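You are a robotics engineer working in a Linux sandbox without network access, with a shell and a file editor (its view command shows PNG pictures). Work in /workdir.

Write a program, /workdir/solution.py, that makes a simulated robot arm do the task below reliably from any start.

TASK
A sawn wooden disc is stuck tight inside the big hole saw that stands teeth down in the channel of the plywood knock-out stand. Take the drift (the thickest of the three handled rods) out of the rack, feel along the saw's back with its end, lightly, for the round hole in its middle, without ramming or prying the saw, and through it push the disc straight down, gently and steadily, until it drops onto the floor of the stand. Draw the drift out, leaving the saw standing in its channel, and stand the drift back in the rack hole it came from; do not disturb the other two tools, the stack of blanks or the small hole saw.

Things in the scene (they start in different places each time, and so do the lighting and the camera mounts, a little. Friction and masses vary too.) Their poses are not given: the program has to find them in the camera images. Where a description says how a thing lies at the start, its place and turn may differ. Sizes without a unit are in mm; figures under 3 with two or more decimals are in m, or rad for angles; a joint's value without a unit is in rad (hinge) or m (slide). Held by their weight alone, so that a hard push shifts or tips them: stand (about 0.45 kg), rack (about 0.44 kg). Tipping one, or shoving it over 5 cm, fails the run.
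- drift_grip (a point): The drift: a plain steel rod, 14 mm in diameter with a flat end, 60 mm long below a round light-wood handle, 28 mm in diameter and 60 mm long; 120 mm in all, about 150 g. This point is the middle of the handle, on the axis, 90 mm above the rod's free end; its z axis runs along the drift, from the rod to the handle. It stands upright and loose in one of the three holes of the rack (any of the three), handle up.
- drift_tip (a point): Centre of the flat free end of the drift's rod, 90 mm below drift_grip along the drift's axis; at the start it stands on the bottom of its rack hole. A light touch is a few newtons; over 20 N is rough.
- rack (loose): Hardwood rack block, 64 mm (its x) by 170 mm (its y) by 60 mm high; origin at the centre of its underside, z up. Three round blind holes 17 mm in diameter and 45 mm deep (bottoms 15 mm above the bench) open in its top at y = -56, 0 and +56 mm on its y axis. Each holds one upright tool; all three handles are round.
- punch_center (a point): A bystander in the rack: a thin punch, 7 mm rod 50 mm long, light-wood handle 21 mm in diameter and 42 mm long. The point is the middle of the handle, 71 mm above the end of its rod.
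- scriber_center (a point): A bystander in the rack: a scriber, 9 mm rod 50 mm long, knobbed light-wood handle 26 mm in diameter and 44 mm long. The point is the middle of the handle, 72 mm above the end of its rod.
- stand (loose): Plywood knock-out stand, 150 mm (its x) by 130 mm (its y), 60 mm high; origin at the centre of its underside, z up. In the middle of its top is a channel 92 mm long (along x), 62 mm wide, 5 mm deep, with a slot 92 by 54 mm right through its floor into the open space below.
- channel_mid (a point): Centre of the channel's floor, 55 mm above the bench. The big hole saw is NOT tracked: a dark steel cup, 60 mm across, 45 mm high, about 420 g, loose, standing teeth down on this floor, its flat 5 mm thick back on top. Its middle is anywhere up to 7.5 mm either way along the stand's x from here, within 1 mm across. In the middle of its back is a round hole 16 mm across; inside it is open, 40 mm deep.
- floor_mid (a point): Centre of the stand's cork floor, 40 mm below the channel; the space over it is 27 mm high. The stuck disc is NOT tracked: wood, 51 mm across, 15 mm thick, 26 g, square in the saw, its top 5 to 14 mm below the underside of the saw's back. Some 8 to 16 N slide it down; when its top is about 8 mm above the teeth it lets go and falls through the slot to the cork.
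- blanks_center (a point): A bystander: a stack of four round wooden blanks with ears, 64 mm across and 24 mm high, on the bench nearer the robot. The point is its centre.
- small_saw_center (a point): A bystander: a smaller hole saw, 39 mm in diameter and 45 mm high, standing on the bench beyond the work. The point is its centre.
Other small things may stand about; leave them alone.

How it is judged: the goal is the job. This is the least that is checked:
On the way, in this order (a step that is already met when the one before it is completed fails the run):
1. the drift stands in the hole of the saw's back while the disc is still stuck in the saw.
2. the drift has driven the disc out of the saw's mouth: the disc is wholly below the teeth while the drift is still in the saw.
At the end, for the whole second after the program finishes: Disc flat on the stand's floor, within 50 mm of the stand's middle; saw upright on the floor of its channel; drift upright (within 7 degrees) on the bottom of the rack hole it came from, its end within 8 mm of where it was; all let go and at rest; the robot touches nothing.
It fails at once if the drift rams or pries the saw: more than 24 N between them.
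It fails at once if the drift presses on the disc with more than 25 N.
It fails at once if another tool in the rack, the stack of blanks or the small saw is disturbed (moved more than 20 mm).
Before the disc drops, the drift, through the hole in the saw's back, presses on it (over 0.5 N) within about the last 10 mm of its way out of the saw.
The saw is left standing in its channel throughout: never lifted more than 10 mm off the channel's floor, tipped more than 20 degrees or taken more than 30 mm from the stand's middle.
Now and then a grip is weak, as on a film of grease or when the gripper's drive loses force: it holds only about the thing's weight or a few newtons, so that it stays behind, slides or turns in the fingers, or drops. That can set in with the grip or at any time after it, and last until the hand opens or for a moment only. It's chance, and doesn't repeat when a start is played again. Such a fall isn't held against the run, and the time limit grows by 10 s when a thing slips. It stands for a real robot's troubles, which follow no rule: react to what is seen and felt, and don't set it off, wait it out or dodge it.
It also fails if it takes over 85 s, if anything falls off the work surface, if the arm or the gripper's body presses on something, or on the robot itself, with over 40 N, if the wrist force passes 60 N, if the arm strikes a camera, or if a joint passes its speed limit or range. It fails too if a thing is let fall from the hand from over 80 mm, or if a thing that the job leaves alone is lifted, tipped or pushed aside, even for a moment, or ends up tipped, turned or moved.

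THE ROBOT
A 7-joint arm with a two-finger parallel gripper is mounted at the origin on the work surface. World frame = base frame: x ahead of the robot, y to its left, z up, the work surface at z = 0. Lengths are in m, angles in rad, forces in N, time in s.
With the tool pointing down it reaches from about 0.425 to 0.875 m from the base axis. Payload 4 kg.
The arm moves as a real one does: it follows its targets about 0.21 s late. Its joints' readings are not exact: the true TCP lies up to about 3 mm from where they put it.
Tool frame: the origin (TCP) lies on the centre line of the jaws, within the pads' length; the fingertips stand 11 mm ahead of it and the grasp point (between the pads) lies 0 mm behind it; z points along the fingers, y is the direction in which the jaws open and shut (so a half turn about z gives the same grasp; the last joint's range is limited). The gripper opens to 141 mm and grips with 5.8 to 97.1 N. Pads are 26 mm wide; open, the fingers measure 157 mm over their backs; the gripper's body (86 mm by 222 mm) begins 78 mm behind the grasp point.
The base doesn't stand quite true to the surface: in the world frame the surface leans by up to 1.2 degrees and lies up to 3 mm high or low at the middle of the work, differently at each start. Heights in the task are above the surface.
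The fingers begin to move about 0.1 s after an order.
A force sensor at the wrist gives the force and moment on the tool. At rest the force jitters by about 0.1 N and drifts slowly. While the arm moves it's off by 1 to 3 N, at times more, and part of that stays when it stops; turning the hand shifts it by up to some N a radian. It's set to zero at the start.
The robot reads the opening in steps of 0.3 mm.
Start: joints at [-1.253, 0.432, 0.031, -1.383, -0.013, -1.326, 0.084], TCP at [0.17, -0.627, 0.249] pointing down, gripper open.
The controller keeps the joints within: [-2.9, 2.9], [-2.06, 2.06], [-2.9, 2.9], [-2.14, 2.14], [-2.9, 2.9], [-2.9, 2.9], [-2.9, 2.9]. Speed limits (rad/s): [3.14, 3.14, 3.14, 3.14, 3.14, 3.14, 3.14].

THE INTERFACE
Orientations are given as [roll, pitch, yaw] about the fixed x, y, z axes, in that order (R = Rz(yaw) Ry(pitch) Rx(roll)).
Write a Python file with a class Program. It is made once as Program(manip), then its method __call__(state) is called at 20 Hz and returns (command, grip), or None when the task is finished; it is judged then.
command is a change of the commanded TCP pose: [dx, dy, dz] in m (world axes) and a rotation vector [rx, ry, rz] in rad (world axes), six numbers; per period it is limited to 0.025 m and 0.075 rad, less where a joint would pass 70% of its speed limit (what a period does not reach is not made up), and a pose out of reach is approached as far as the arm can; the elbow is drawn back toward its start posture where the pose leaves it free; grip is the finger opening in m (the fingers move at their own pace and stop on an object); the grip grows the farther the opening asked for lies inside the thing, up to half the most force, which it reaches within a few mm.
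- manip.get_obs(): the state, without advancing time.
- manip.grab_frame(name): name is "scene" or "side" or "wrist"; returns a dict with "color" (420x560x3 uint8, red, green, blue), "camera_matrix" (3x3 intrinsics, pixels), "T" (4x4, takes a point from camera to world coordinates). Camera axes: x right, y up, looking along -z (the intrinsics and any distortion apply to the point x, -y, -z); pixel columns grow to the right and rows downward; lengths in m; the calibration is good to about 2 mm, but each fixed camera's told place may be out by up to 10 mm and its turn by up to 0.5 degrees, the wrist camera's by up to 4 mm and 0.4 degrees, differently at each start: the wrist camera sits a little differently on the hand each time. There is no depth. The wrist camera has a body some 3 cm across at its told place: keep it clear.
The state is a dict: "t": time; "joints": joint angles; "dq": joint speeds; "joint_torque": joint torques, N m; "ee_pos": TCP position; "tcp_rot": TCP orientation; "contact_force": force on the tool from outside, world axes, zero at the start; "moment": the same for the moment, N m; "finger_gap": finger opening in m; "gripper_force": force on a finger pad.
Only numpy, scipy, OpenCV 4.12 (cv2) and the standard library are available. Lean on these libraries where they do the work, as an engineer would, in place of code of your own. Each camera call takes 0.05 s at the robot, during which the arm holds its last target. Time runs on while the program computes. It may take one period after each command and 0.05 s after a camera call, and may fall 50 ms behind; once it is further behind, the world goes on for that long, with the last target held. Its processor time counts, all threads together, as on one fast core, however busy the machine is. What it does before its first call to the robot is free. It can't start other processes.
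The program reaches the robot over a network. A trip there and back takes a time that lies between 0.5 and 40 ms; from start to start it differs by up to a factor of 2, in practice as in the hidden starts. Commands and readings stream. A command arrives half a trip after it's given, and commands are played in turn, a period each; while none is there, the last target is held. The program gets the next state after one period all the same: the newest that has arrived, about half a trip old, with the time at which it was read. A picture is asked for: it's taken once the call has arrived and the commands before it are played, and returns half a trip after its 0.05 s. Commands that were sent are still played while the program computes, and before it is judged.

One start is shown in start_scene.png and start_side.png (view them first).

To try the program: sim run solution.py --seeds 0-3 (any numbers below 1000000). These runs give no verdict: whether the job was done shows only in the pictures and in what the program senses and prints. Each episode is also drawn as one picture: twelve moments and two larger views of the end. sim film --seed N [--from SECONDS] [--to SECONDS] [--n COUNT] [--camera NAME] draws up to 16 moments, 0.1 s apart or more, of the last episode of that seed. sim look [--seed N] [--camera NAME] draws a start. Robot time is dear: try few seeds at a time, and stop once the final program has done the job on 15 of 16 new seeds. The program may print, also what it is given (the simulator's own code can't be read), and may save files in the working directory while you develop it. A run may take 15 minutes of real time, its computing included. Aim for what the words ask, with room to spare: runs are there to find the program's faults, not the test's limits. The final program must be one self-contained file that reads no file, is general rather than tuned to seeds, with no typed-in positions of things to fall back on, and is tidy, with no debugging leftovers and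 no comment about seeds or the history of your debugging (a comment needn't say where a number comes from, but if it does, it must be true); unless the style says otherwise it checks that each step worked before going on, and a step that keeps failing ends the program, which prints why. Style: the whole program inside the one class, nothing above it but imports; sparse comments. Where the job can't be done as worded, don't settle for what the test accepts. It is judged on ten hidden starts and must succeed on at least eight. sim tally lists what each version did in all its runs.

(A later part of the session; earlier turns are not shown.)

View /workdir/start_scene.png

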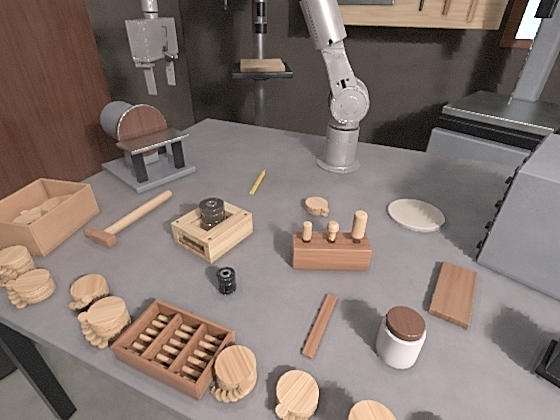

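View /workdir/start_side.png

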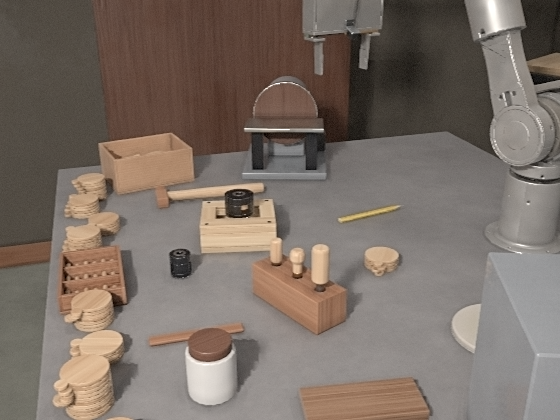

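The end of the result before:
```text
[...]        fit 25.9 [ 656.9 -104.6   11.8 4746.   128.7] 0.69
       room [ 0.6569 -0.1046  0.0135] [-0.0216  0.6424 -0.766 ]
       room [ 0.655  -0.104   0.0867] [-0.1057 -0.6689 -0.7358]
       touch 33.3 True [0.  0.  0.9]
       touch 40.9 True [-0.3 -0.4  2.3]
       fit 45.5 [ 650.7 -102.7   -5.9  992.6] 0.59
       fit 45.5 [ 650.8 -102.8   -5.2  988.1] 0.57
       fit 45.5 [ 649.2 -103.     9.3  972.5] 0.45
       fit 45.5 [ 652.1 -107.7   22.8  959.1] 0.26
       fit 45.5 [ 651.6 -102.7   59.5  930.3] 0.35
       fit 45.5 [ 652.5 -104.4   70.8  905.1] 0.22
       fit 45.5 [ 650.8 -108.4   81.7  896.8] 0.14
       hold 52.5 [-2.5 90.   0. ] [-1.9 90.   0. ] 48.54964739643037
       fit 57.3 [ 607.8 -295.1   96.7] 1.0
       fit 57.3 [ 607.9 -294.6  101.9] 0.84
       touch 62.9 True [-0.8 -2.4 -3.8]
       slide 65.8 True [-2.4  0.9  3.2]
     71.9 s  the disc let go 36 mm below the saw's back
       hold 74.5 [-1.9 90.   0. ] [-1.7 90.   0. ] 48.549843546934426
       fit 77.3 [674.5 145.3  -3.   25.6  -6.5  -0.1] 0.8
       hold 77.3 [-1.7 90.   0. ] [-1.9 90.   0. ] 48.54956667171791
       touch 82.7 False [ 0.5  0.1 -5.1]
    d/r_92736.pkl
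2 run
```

```bash
cd /workdir; python3 - <<'E'
import pickle,numpy as np
np.set_printoptions(precision=2,suppress=True,linewidth=200)
fr,log=pickle.load(open('d/r_92736.pkl','rb'))
for i,l in enumerate(log):
    if 25<l['t']<64 and i%12==0: print('%.1f'%l['t'],l['p']*1e3,(l['ee_pos']-l['p'])*1e3,l['joints'],l['tcp_rot'])
E
sim film --seed 26 --from 26 --to 52 --n 16 --camera scene
```

```text
25.4 [ 584.09 -148.86  260.  ] [-3.13  1.41  0.33] [-0.09  0.36 -0.11 -1.48  0.03 -1.31 -0.03] [ 3.14  0.   -0.17]
26.4 [ 584.29 -148.74  260.  ] [ 0.19 -1.53  0.26] [-0.12  0.36 -0.08 -1.48  0.03 -1.31 -0.04] [-3.14 -0.   -0.16]
27.0 [ 600.2  -139.06  260.  ] [-9.56 -4.38 -0.31] [-0.14  0.39 -0.06 -1.42  0.06 -1.37  0.04] [-3.11  0.04 -0.25]
27.6 [ 635.49 -117.6   260.  ] [-15.39  -6.99  -1.54] [-0.25  0.56 -0.04 -1.18  0.29 -1.62  0.48] [-3.    0.32 -0.76]
28.2 [ 656.02 -105.11  260.  ] [-6.86 -7.35 -1.02] [-0.39  0.65  0.01 -1.11  0.54 -1.69  0.98] [-3.09  0.62 -1.37]
28.8 [ 656.91 -104.57  253.67] [0.43 0.14 3.69] [-0.45  0.65  0.07 -1.14  0.59 -1.67  1.12] [ 3.14  0.7  -1.54]
29.4 [ 656.91 -104.57  182.24] [ 0.14 -0.58 43.95] [-0.48  0.65  0.13 -1.19  0.55 -1.6   1.1 ] [-3.14  0.69 -1.54]
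30.0 [ 656.91 -104.57   76.99] [ 0.22 -0.36 46.81] [-0.51  0.74  0.17 -1.29  0.53 -1.44  1.02] [-3.14  0.7  -1.54]
30.6 [ 656.91 -104.57   32.03] [ 0.01 -0.12 12.27] [-0.53  0.82  0.2  -1.34  0.5  -1.32  0.96] [-3.14  0.7  -1.54]
31.2 [ 656.91 -104.57   26.05] [ 0.07 -0.08  3.44] [-0.54  0.84  0.23 -1.35  0.49 -1.3   0.96] [-3.14  0.7  -1.54]
31.8 [ 656.91 -104.57   18.85] [-0.01 -0.06  3.35] [-0.55  0.85  0.25 -1.36  0.47 -1.28  0.96] [-3.14  0.7  -1.54]
32.4 [ 656.91 -104.57   15.7 ] [-0.   0.   0.9] [-0.56  0.85  0.27 -1.36  0.46 -1.27  0.97] [-3.14  0.7  -1.54]
33.0 [ 656.91 -104.57   13.9 ] [0.01 0.   0.82] [-0.57  0.85  0.28 -1.36  0.45 -1.27  0.97] [-3.14  0.7  -1.54]
33.6 [ 656.91 -104.57   16.47] [-0.01  0.04 -2.22] [-0.58  0.85  0.29 -1.37  0.44 -1.26  0.98] [-3.14  0.7  -1.54]
34.2 [ 656.91 -104.57   21.13] [-0.93  0.08 -6.25] [-0.58  0.85  0.3  -1.37  0.44 -1.26  0.98] [ 3.14  0.7  -1.54]
34.8 [ 656.91 -104.57  142.9 ] [ -0.68  -0.21 -70.56] [-0.59  0.78  0.3  -1.35  0.44 -1.34  1.03] [ 3.14  0.7  -1.54]
35.4 [ 656.91 -104.57  216.47] [  0.15  -0.03 -15.23] [-0.6   0.66  0.32 -1.26  0.46 -1.52  1.14] [-3.14  0.7  -1.54]
36.0 [ 656.63 -104.49  216.5 ] [ 1.43 -0.6   1.29] [-0.57  0.63  0.31 -1.25  0.43 -1.52  1.18] [ 3.14  0.65 -1.54]
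36.6 [ 655.7  -104.21  216.6 ] [-0.26  2.38 -1.61] [-0.26  0.5   0.17 -1.35  0.06 -1.35  1.49] [ 3.1   0.14 -1.62]
37.2 [ 655.04 -104.01  216.67] [ 1.7  12.12 -0.11] [ 0.2   0.56 -0.03 -1.43 -0.49 -1.36  2.02] [ 3.13 -0.52 -1.69]
37.8 [ 655.   -104.    208.11] [0.12 1.33 8.3 ] [ 0.31  0.64 -0.12 -1.43 -0.62 -1.41  2.15] [-3.14 -0.74 -1.73]
38.4 [ 655.   -104.    128.18] [ 0.21 -0.53 40.2 ] [ 0.33  0.69 -0.14 -1.47 -0.62 -1.34  2.19] [ 3.14 -0.75 -1.73]
39.0 [ 655.   -104.    102.87] [0.04 0.11 4.67] [ 0.34  0.76 -0.16 -1.51 -0.61 -1.24  2.25] [ 3.14 -0.74 -1.73]
39.6 [ 655.   -104.     95.67] [0.04 0.04 3.39] [ 0.35  0.78 -0.17 -1.51 -0.6  -1.23  2.25] [-3.14 -0.74 -1.73]
40.2 [ 655.   -104.     89.82] [0.01 0.04 1.99] [ 0.36  0.79 -0.19 -1.51 -0.6  -1.21  2.25] [-3.14 -0.74 -1.73]
40.8 [ 655.   -104.     89.19] [-0.3  -0.19 -0.19] [ 0.36  0.79 -0.2  -1.51 -0.59 -1.21  2.25] [-3.14 -0.75 -1.73]
41.4 [ 655.   -104.     90.16] [-0.77 -0.22 -1.41] [ 0.37  0.8  -0.2  -1.51 -0.59 -1.21  2.25] [ 3.14 -0.75 -1.73]
42.0 [ 655.   -104.    191.91] [  0.31  -0.05 -60.06] [ 0.37  0.75 -0.21 -1.48 -0.58 -1.26  2.2 ] [ 3.14 -0.75 -1.72]
42.6 [657.76 -99.51 222.5 ] [-2.75 -4.26 -6.05] [ 0.37  0.67 -0.22 -1.41 -0.57 -1.39  2.11] [ 3.14 -0.74 -1.73]
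43.2 [686.3  -53.12 256.69] [-15.76 -19.73 -18.17] [ 0.19  0.56 -0.1  -1.31 -0.29 -1.38  1.9 ] [ 3.13 -0.35 -1.72]
43.8 [689.06 -48.64 260.  ] [-0.72 -1.45 -0.47] [-0.    0.51  0.01 -1.24 -0.01 -1.39  1.73] [ 3.14 -0.01 -1.73]
44.5 [649.55 -42.39 260.  ] [37.12 -5.52  1.58] [-0.01  0.5   0.02 -1.25 -0.01 -1.39  1.73] [-3.14  0.   -1.73]
45.1 [610.04 -36.15 260.  ] [3.58 1.39 1.47] [ 0.03  0.37 -0.01 -1.46  0.   -1.32  1.74] [ 3.14 -0.   -1.72]
46.1 [614.83 -44.   247.23] [-4.88  6.09 12.73] [ 0.02  0.36 -0.01 -1.47  0.   -1.31  1.74] [-3.14 -0.   -1.73]
46.7 [ 650.33 -102.08  152.74] [-12.4   22.86  34.75] [-0.04  0.46 -0.01 -1.49  0.   -1.19  1.67] [-3.14 -0.   -1.72]
47.3 [ 650.74 -102.74  120.36] [ 0.58  0.33 25.49] [-0.08  0.52 -0.01 -1.49  0.   -1.12  1.64] [-3.14  0.   -1.73]
47.9 [ 650.74 -102.74   92.57] [-0.11  0.12  5.23] [-0.08  0.57 -0.   -1.54  0.   -1.03  1.64] [-3.14 -0.   -1.73]
48.5 [ 650.74 -102.74   84.17] [0.02 0.04 3.96] [-0.08  0.58 -0.   -1.55 -0.   -1.01  1.64] [-3.14 -0.   -1.73]
49.1 [ 650.74 -102.74   80.74] [0.   0.02 0.81] [-0.08  0.58  0.   -1.56 -0.   -1.    1.64] [-3.14 -0.   -1.73]
49.7 [ 650.74 -102.74   86.67] [-2.47  0.21 -4.96] [-0.09  0.58  0.   -1.56 -0.   -1.01  1.65] [ 3.14 -0.   -1.73]
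50.3 [ 650.74 -102.74   86.67] [-0.13  0.01 -0.13] [-0.09  0.58  0.01 -1.55 -0.   -1.01  1.65] [-3.14 -0.   -1.73]
51.0 [ 650.74 -102.74   89.26] [-0.07  0.01 -2.62] [-0.09  0.58  0.01 -1.55 -0.01 -1.01  1.65] [-3.14 -0.   -1.73]
51.6 [ 650.74 -102.74  162.56] [ -0.15   0.01 -43.16] [-0.09  0.54  0.01 -1.52 -0.01 -1.07  1.65] [ 3.14 -0.   -1.73]
52.2 [ 650.74 -102.74  221.27] [  0.3   -0.05 -16.07] [-0.1   0.48  0.02 -1.42 -0.01 -1.24  1.65] [-3.14 -0.   -1.73]
52.8 [ 650.44 -104.03  221.64] [ 0.19  1.24 -0.24] [-0.1   0.47  0.02 -1.4  -0.01 -1.28  1.65] [-3.14 -0.   -1.73]
53.4 [ 646.13 -122.95  221.64] [ 4.39 11.61  1.81] [-0.12  0.46  0.04 -1.4  -0.02 -1.28  1.55] [-3.14 -0.   -1.63]
54.0 [ 635.51 -169.53  221.64] [ 6.71 24.35  1.85] [-0.22  0.45  0.1  -1.41 -0.05 -1.28  1.12] [-3.14 -0.   -1.24]
54.6 [ 620.93 -233.49  221.64] [ 9.   30.32  1.86] [-0.37  0.44  0.19 -1.42 -0.08 -1.28  0.39] [-3.14 -0.   -0.57]
55.2 [ 606.96 -294.79  221.64] [ 4.53 25.34  3.62] [-0.52  0.45  0.27 -1.42 -0.12 -1.29 -0.44] [ 3.14 -0.    0.19]
55.8 [ 597.85 -334.79  221.64] [ 1.06 13.08  3.7 ] [-0.63  0.46  0.31 -1.39 -0.15 -1.3  -1.1 ] [3.14 0.   0.79]
56.4 [ 594.97 -347.4   221.64] [-1.07  1.24  3.91] [-0.66  0.48  0.31 -1.37 -0.15 -1.31 -1.43] [3.14 0.   1.08]
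57.0 [ 594.91 -347.65  221.64] [-0.14 -0.03  0.01] [-0.63  0.49  0.26 -1.36 -0.13 -1.31 -1.49] [-3.14 -0.    1.13]
57.8 [ 600.29 -324.89  221.64] [ -5.1  -20.36  -0.13] [-0.6   0.5   0.22 -1.35 -0.11 -1.31 -1.51] [-3.14 -0.    1.13]
58.4 [ 607.   -296.5   219.72] [2.8  3.37 1.69] [-0.51  0.48  0.19 -1.38 -0.09 -1.3  -1.45] [-3.14 -0.    1.14]
59.0 [ 607.  -296.5  206.9] [0.12 0.29 5.2 ] [-0.49  0.48  0.16 -1.39 -0.08 -1.27 -1.46] [ 3.14 -0.    1.13]
59.6 [ 607.  -296.5  199.7] [-2.39 -3.57  3.43] [-0.48  0.49  0.13 -1.4  -0.07 -1.26 -1.46] [-3.14  0.    1.12]
60.2 [ 607.83 -294.75  194.75] [-1.29 -2.6   1.31] [-0.46  0.5   0.11 -1.4  -0.06 -1.24 -1.47] [-3.14 -0.    1.13]
60.8 [ 607.06 -296.38  192.95] [-1.05 -1.72  0.69] [-0.45  0.5   0.1  -1.4  -0.05 -1.24 -1.48] [-3.14 -0.    1.13]
61.4 [ 607.   -296.5   191.15] [-1.3  -2.17  0.62] [-0.44  0.51  0.08 -1.4  -0.04 -1.24 -1.48] [-3.14 -0.    1.13]
62.0 [ 607.   -296.5   189.35] [-1.11 -2.29  0.81] [-0.44  0.51  0.07 -1.4  -0.04 -1.23 -1.49] [-3.14 -0.    1.13]
62.6 [ 607.   -296.5   187.55] [-0.75 -2.45  1.14] [-0.43  0.51  0.07 -1.4  -0.03 -1.23 -1.49] [ 3.14 -0.    1.13]
63.2 [ 607.45 -295.55  188.03] [-1.31 -3.28 -0.01] [-0.43  0.51  0.06 -1.4  -0.03 -1.23 -1.49] [ 3.14 -0.    1.13]
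63.8 [ 608.22 -293.93  188.41] [-1.56 -3.87 -0.51] [-0.42  0.51  0.06 -1.4  -0.03 -1.23 -1.49] [3.14 0.   1.13]
picture: /workdir/pics/part_0_26.png
```

```bash
cd /workdir; python3 - <<'E'
import pickle,glob,os,numpy as np
np.set_printoptions(precision=2,suppress=True,linewidth=200)
fr,log=pickle.load(open('d/r_92736.pkl','rb'))
for i,l in enumerate(log):
    if 58.6<l['t']<61: print('%.2f'%l['t'],l['p']*1e3,l['ee_pos']*1e3,l['dq']*1e2,l['joint_torque'][[0,2]],l['contact_force'])
for f in sorted(glob.glob('d/r_*'),key=os.path.getmtime)[-22:]:
    log=pickle.load(open(f,'rb'))[1]; P=np.array([l['p'] for l in log]); E=np.array([l['ee_pos'] for l in log]); d=np.diff(P,axis=0)*1e3
    k=np.where((np.linalg.norm(d[:,:2],axis=1)>.16)&(d[:,2]<0)&(d[:,2]>-.71)&((abs(d[:,2]+.6)<1e-6)|(abs(d[:,2]+.15)<1e-6)|(abs(d[:,2]+.7)<1e-6)))[0]
    print(f,[(round(log[i]['t'],1),d[i,:2]) for i in k])
E
```

View /workdir/pics/part_0_26.png

```text
58.63 [ 607.   -296.5   210.58] [ 606.43 -298.41  220.35] [-0.39  0.3  -5.89 -3.3   2.38  4.89 -0.22] [ 1.89 -2.54] [ 0.43  0.02 -1.24]
58.68 [ 607.  -296.5  210. ] [ 605.65 -299.85  219.64] [ 0.26  0.03 -7.92 -3.42  2.2   5.94 -2.26] [ 2.79 -2.41] [ 0.4   0.49 -1.25]
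58.73 [ 607.  -296.5  209.9] [ 604.74 -301.27  218.89] [ 3.62  0.09 -9.4  -3.63  2.14  4.71 -1.43] [ 2.88 -1.81] [-0.32 -0.44 -1.48]
58.78 [ 607.  -296.5  209.3] [ 603.93 -301.69  218.01] [ 4.64  1.46 -6.94 -3.23  2.09  2.2  -1.59] [ 2.84 -1.82] [-0.38 -0.62 -0.57]
58.83 [ 607.  -296.5  208.7] [ 603.83 -301.31  216.41] [ 4.42  3.07 -4.02 -2.9   2.35  6.31 -1.9 ] [ 2.97 -1.83] [-0.16 -0.36 -1.5 ]
58.88 [ 607.  -296.5  208.1] [ 604.51 -300.27  214.79] [ 5.01  3.32 -1.29 -2.12  2.06  4.94 -1.52] [ 2.78 -2.01] [ 0.38 -0.9  -1.6 ]
58.93 [ 607.  -296.5  207.5] [ 605.61 -298.54  213.4 ] [ 4.55  2.76  1.89 -1.12  1.92  4.04 -2.1 ] [ 2.76 -2.03] [ 0.44 -0.71 -1.22]
58.98 [ 607.  -296.5  206.9] [ 607.12 -296.21  212.1 ] [ 8.1   3.12 -3.66 -0.65  5.09  5.7  -0.24] [ 1.71 -3.49] [ 1.43  1.42 -1.87]
59.03 [ 607.  -296.5  206.3] [ 608.3  -294.53  210.97] [ 8.68  2.07 -4.94 -1.13  1.99  3.55 -1.51] [ 1.71 -2.92] [ 0.48 -0.1  -1.51]
59.08 [ 607.  -296.5  205.7] [ 609.01 -293.12  210.04] [ 8.18  1.98 -5.07 -1.14  1.53  2.24 -1.54] [ 1.66 -2.87] [ 0.15 -0.21 -1.34]
59.13 [ 607.  -296.5  205.1] [ 609.47 -291.96  209.16] [ 6.12  1.76 -4.31 -1.01  1.93  2.38 -1.38] [ 1.55 -2.88] [-0.16  0.14 -1.42]
59.18 [ 607.  -296.5  204.5] [ 609.64 -291.58  208.33] [ 1.64  1.83 -5.03 -1.01  1.31  2.65 -1.66] [ 0.48 -3.99] [ 0.51  1.31 -1.92]
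59.23 [ 607.  -296.5  203.9] [ 609.05 -292.77  207.57] [ 0.54  1.57 -6.29 -0.87  0.37  1.94 -1.45] [ 1.87 -2.72] [-0.25  0.   -1.61]
59.28 [ 607.  -296.5  203.3] [ 608.33 -294.09  206.89] [-1.01  1.61 -5.22 -0.99  1.52  2.1  -1.57] [ 1.87 -2.79] [-0.01 -0.22 -1.16]
59.33 [ 607.  -296.5  202.7] [ 607.6  -295.49  206.2 ] [-1.81  1.36 -4.37 -0.76  1.72  2.37 -1.96] [ 1.88 -2.82] [-0.08  0.21 -1.53]
59.38 [ 607.  -296.5  202.1] [ 606.82 -297.03  205.54] [-2.34  1.54 -4.18 -1.26  1.79  2.38 -1.64] [ 1.89 -2.87] [-0.19  0.36 -0.96]
59.43 [ 607.  -296.5  201.5] [ 605.97 -298.71  204.9 ] [-3.17  1.47 -4.24 -0.95  1.58  2.5  -0.99] [ 1.9  -2.88] [-0.26  0.46 -1.78]
59.48 [ 607.  -296.5  200.9] [ 605.03 -300.45  204.3 ] [ 2.78  1.17 -7.97 -1.04  0.36  1.2  -1.31] [ 3.04 -1.79] [-0.45 -0.81 -1.87]
59.53 [ 607.  -296.5  200.3] [ 604.45 -300.83  203.77] [ 2.89  1.13 -4.05 -0.64  1.5   0.21 -1.48] [ 3.38 -1.81] [-0.43 -0.35 -1.41]
59.58 [ 607.  -296.5  199.7] [ 604.61 -300.07  203.13] [ 3.58  1.32 -0.36 -1.05  2.43  2.91 -1.32] [ 3.04 -2.03] [-0.47 -0.42 -1.62]
59.63 [ 607.  -296.5  199.1] [ 605.72 -298.48  202.45] [ 4.44  1.43  1.67 -0.5   2.84  3.27 -1.62] [ 3.13 -2.11] [-0.41 -0.69 -1.31]
59.68 [ 607.  -296.5  198.5] [ 606.92 -296.76  201.76] [ 6.57  0.95 -3.18 -0.71  1.49  2.86 -0.72] [ 1.69 -3.16] [ 0.01  0.03 -2.28]
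59.73 [ 607.  -296.5  197.9] [ 607.67 -295.47  201.19] [ 6.31  1.04 -3.62 -0.52  1.41  2.31 -1.09] [ 1.69 -3.13] [ 0.17  0.33 -1.8 ]
59.78 [ 607.  -296.5  197.3] [ 608.11 -294.47  200.61] [ 5.42  1.13 -3.6  -0.93  1.63  2.59 -0.7 ] [ 1.69 -3.12] [ 0.25  0.31 -1.77]
59.83 [ 607.  -296.5  196.7] [ 608.42 -293.77  200.01] [ 4.58  1.16 -3.89 -1.07  1.31  2.11 -1.23] [ 1.68 -3.14] [-0.16  0.4  -1.53]
59.88 [ 607.  -296.5  196.1] [ 608.59 -293.37  199.42] [ 3.2   1.28 -3.45 -1.23  1.18  2.82 -0.91] [ 1.69 -3.15] [-0.12  0.35 -1.8 ]
59.93 [ 607.  -296.5  195.5] [ 608.62 -293.26  198.83] [ 2.31  1.28 -3.48 -1.28  1.13  2.68 -1.24] [ 1.65 -3.16] [ 0.19  0.22 -1.42]
59.98 [ 607.   -296.5   195.35] [ 608.48 -293.54  198.22] [ 0.68  1.47 -3.73 -1.3   0.84  2.32 -1.12] [ 1.56 -3.33] [ 0.37  0.55 -1.44]
60.03 [ 608.03 -294.35  195.2 ] [ 608.1  -294.31  197.64] [-0.31  0.9  -3.41 -1.28  1.1   2.44 -1.15] [ 1.87 -3.07] [ 0.12 -0.12 -1.78]
60.08 [ 607.96 -294.48  195.05] [ 607.65 -295.18  197.04] [-0.9   1.37 -3.09 -1.18  1.52  2.27 -1.28] [ 1.88 -3.09] [ 0.22 -0.05 -1.17]
60.13 [ 607.9  -294.62  194.9 ] [ 607.13 -296.19  196.51] [-1.76  1.19 -3.35 -0.83  1.54  1.46 -1.2 ] [ 1.89 -3.13] [ 0.27  0.36 -1.48]
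60.18 [ 607.83 -294.75  194.75] [ 606.55 -297.35  196.06] [-2.1   0.57 -3.11 -0.38  1.43  1.43 -0.94] [ 1.88 -3.16] [-0.28  0.14 -2.1 ]
60.23 [ 607.77 -294.89  194.6 ] [ 605.89 -298.69  195.73] [-3.11  0.57 -2.99 -0.34  1.57  1.24 -1.2 ] [ 1.88 -3.15] [ 0.05  0.52 -1.78]
60.28 [ 607.7  -295.02  194.45] [ 605.16 -300.2   195.47] [ 1.25  0.85 -6.45  0.19 -0.9   0.95 -1.73] [ 4.54 -1.81] [-0.43 -0.78 -1.5 ]
60.33 [ 607.64 -295.16  194.3 ] [ 604.67 -300.76  195.34] [ 2.29  0.27 -2.39  0.17  1.88 -0.78 -1.63] [ 3.67 -1.98] [-0.34 -0.56 -1.37]
60.38 [ 607.58 -295.29  194.15] [ 604.98 -299.85  195.12] [ 3.7   0.76 -1.38  0.35  3.53  1.29 -0.94] [ 2.77 -2.78] [-0.35  0.96 -2.02]
60.43 [ 607.51 -295.43  194.  ] [ 605.73 -298.73  194.85] [ 3.95  0.51 -1.67 -0.04  1.49  1.26 -1.24] [ 1.71 -3.43] [ 0.51  0.53 -1.63]
60.48 [ 607.45 -295.56  193.85] [ 606.13 -298.01  194.68] [ 3.5   0.35 -2.35  0.03  1.28  0.96 -1.12] [ 1.68 -3.35] [ 0.41  0.46 -1.51]
60.53 [ 607.38 -295.7   193.7 ] [ 606.32 -297.62  194.49] [ 2.05  0.42 -2.21  0.39  1.29  1.01 -1.33] [ 1.7  -3.37] [ 0.29  0.49 -1.25]
60.58 [ 607.32 -295.83  193.55] [ 606.37 -297.5   194.31] [ 2.03  0.82 -2.5  -0.52  1.    0.76 -1.25] [ 1.86 -3.24] [ 0.37  0.16 -1.38]
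60.63 [ 607.25 -295.97  193.4 ] [ 606.32 -297.57  194.14] [ 1.4   0.68 -2.84  0.01  0.98  0.82 -1.58] [ 1.87 -3.25] [-0.01  0.22 -1.29]
60.68 [ 607.19 -296.11  193.25] [ 606.2  -297.77  193.97] [ 0.7   0.73 -2.58  0.05  1.18  0.79 -1.36] [ 1.86 -3.27] [ 0.07  0.35 -1.01]
60.73 [ 607.12 -296.24  193.1 ] [ 606.03 -298.06  193.81] [ 0.92  0.69 -2.71 -0.22  1.    0.36 -1.37] [ 2.4  -2.91] [-0.21 -0.08 -1.25]
60.78 [ 607.06 -296.38  192.95] [ 606.   -298.1   193.65] [ 1.57  0.56 -2.34  0.26  1.19  0.79 -1.35] [ 2.15 -3.09] [ 0.01  0.25 -1.26]
60.83 [ 607.  -296.5  192.8] [ 606.   -298.08  193.47] [ 1.68  0.49 -2.28 -0.02  1.38  0.38 -0.98] [ 2.03 -3.21] [ 0.1   0.32 -1.24]
60.88 [ 607.   -296.5   192.65] [ 605.98 -298.11  193.3 ] [ 1.21  0.3  -1.99  0.49  1.43  0.54 -1.36] [ 2.02 -3.21] [-0.11 -0.03 -1.24]
60.93 [ 607.  -296.5  192.5] [ 605.93 -298.19  193.15] [ 1.22  0.52 -2.15  0.21  0.89  0.82 -1.45] [ 2.06 -3.22] [-0.2   0.25 -1.52]
60.98 [ 607.   -296.5   192.35] [ 605.86 -298.31  192.98] [ 1.21  0.51 -2.13  0.31  1.07  0.41 -0.9 ] [ 2.11 -3.2 ] [ 0.1   0.01 -1.66]
d/r_90523.pkl []
d/r_82996.pkl []
d/r_48580.pkl []
d/r_80511.pkl []
d/r_38763.pkl []
d/r_40015.pkl []
d/r_23318.pkl []
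d/r_64681.pkl []
d/r_62017.pkl [(23.5, array([-0.49,  1.73]))]
d/r_22750.pkl []
d/r_63699.pkl []
d/r_71235.pkl []
d/r_59772.pkl [(23.3, array([ 0.1 , -0.21]))]
d/r_99249.pkl []
d/r_23194.pkl []
d/r_53764.pkl []
d/r_6241.pkl []
d/r_88549.pkl []
d/r_52674.pkl []
d/r_87336.pkl []
d/r_9350.pkl []
d/r_92736.pkl [(60.0, array([1.03, 2.16])), (79.5, array([-1.11, -2.08]))]
```

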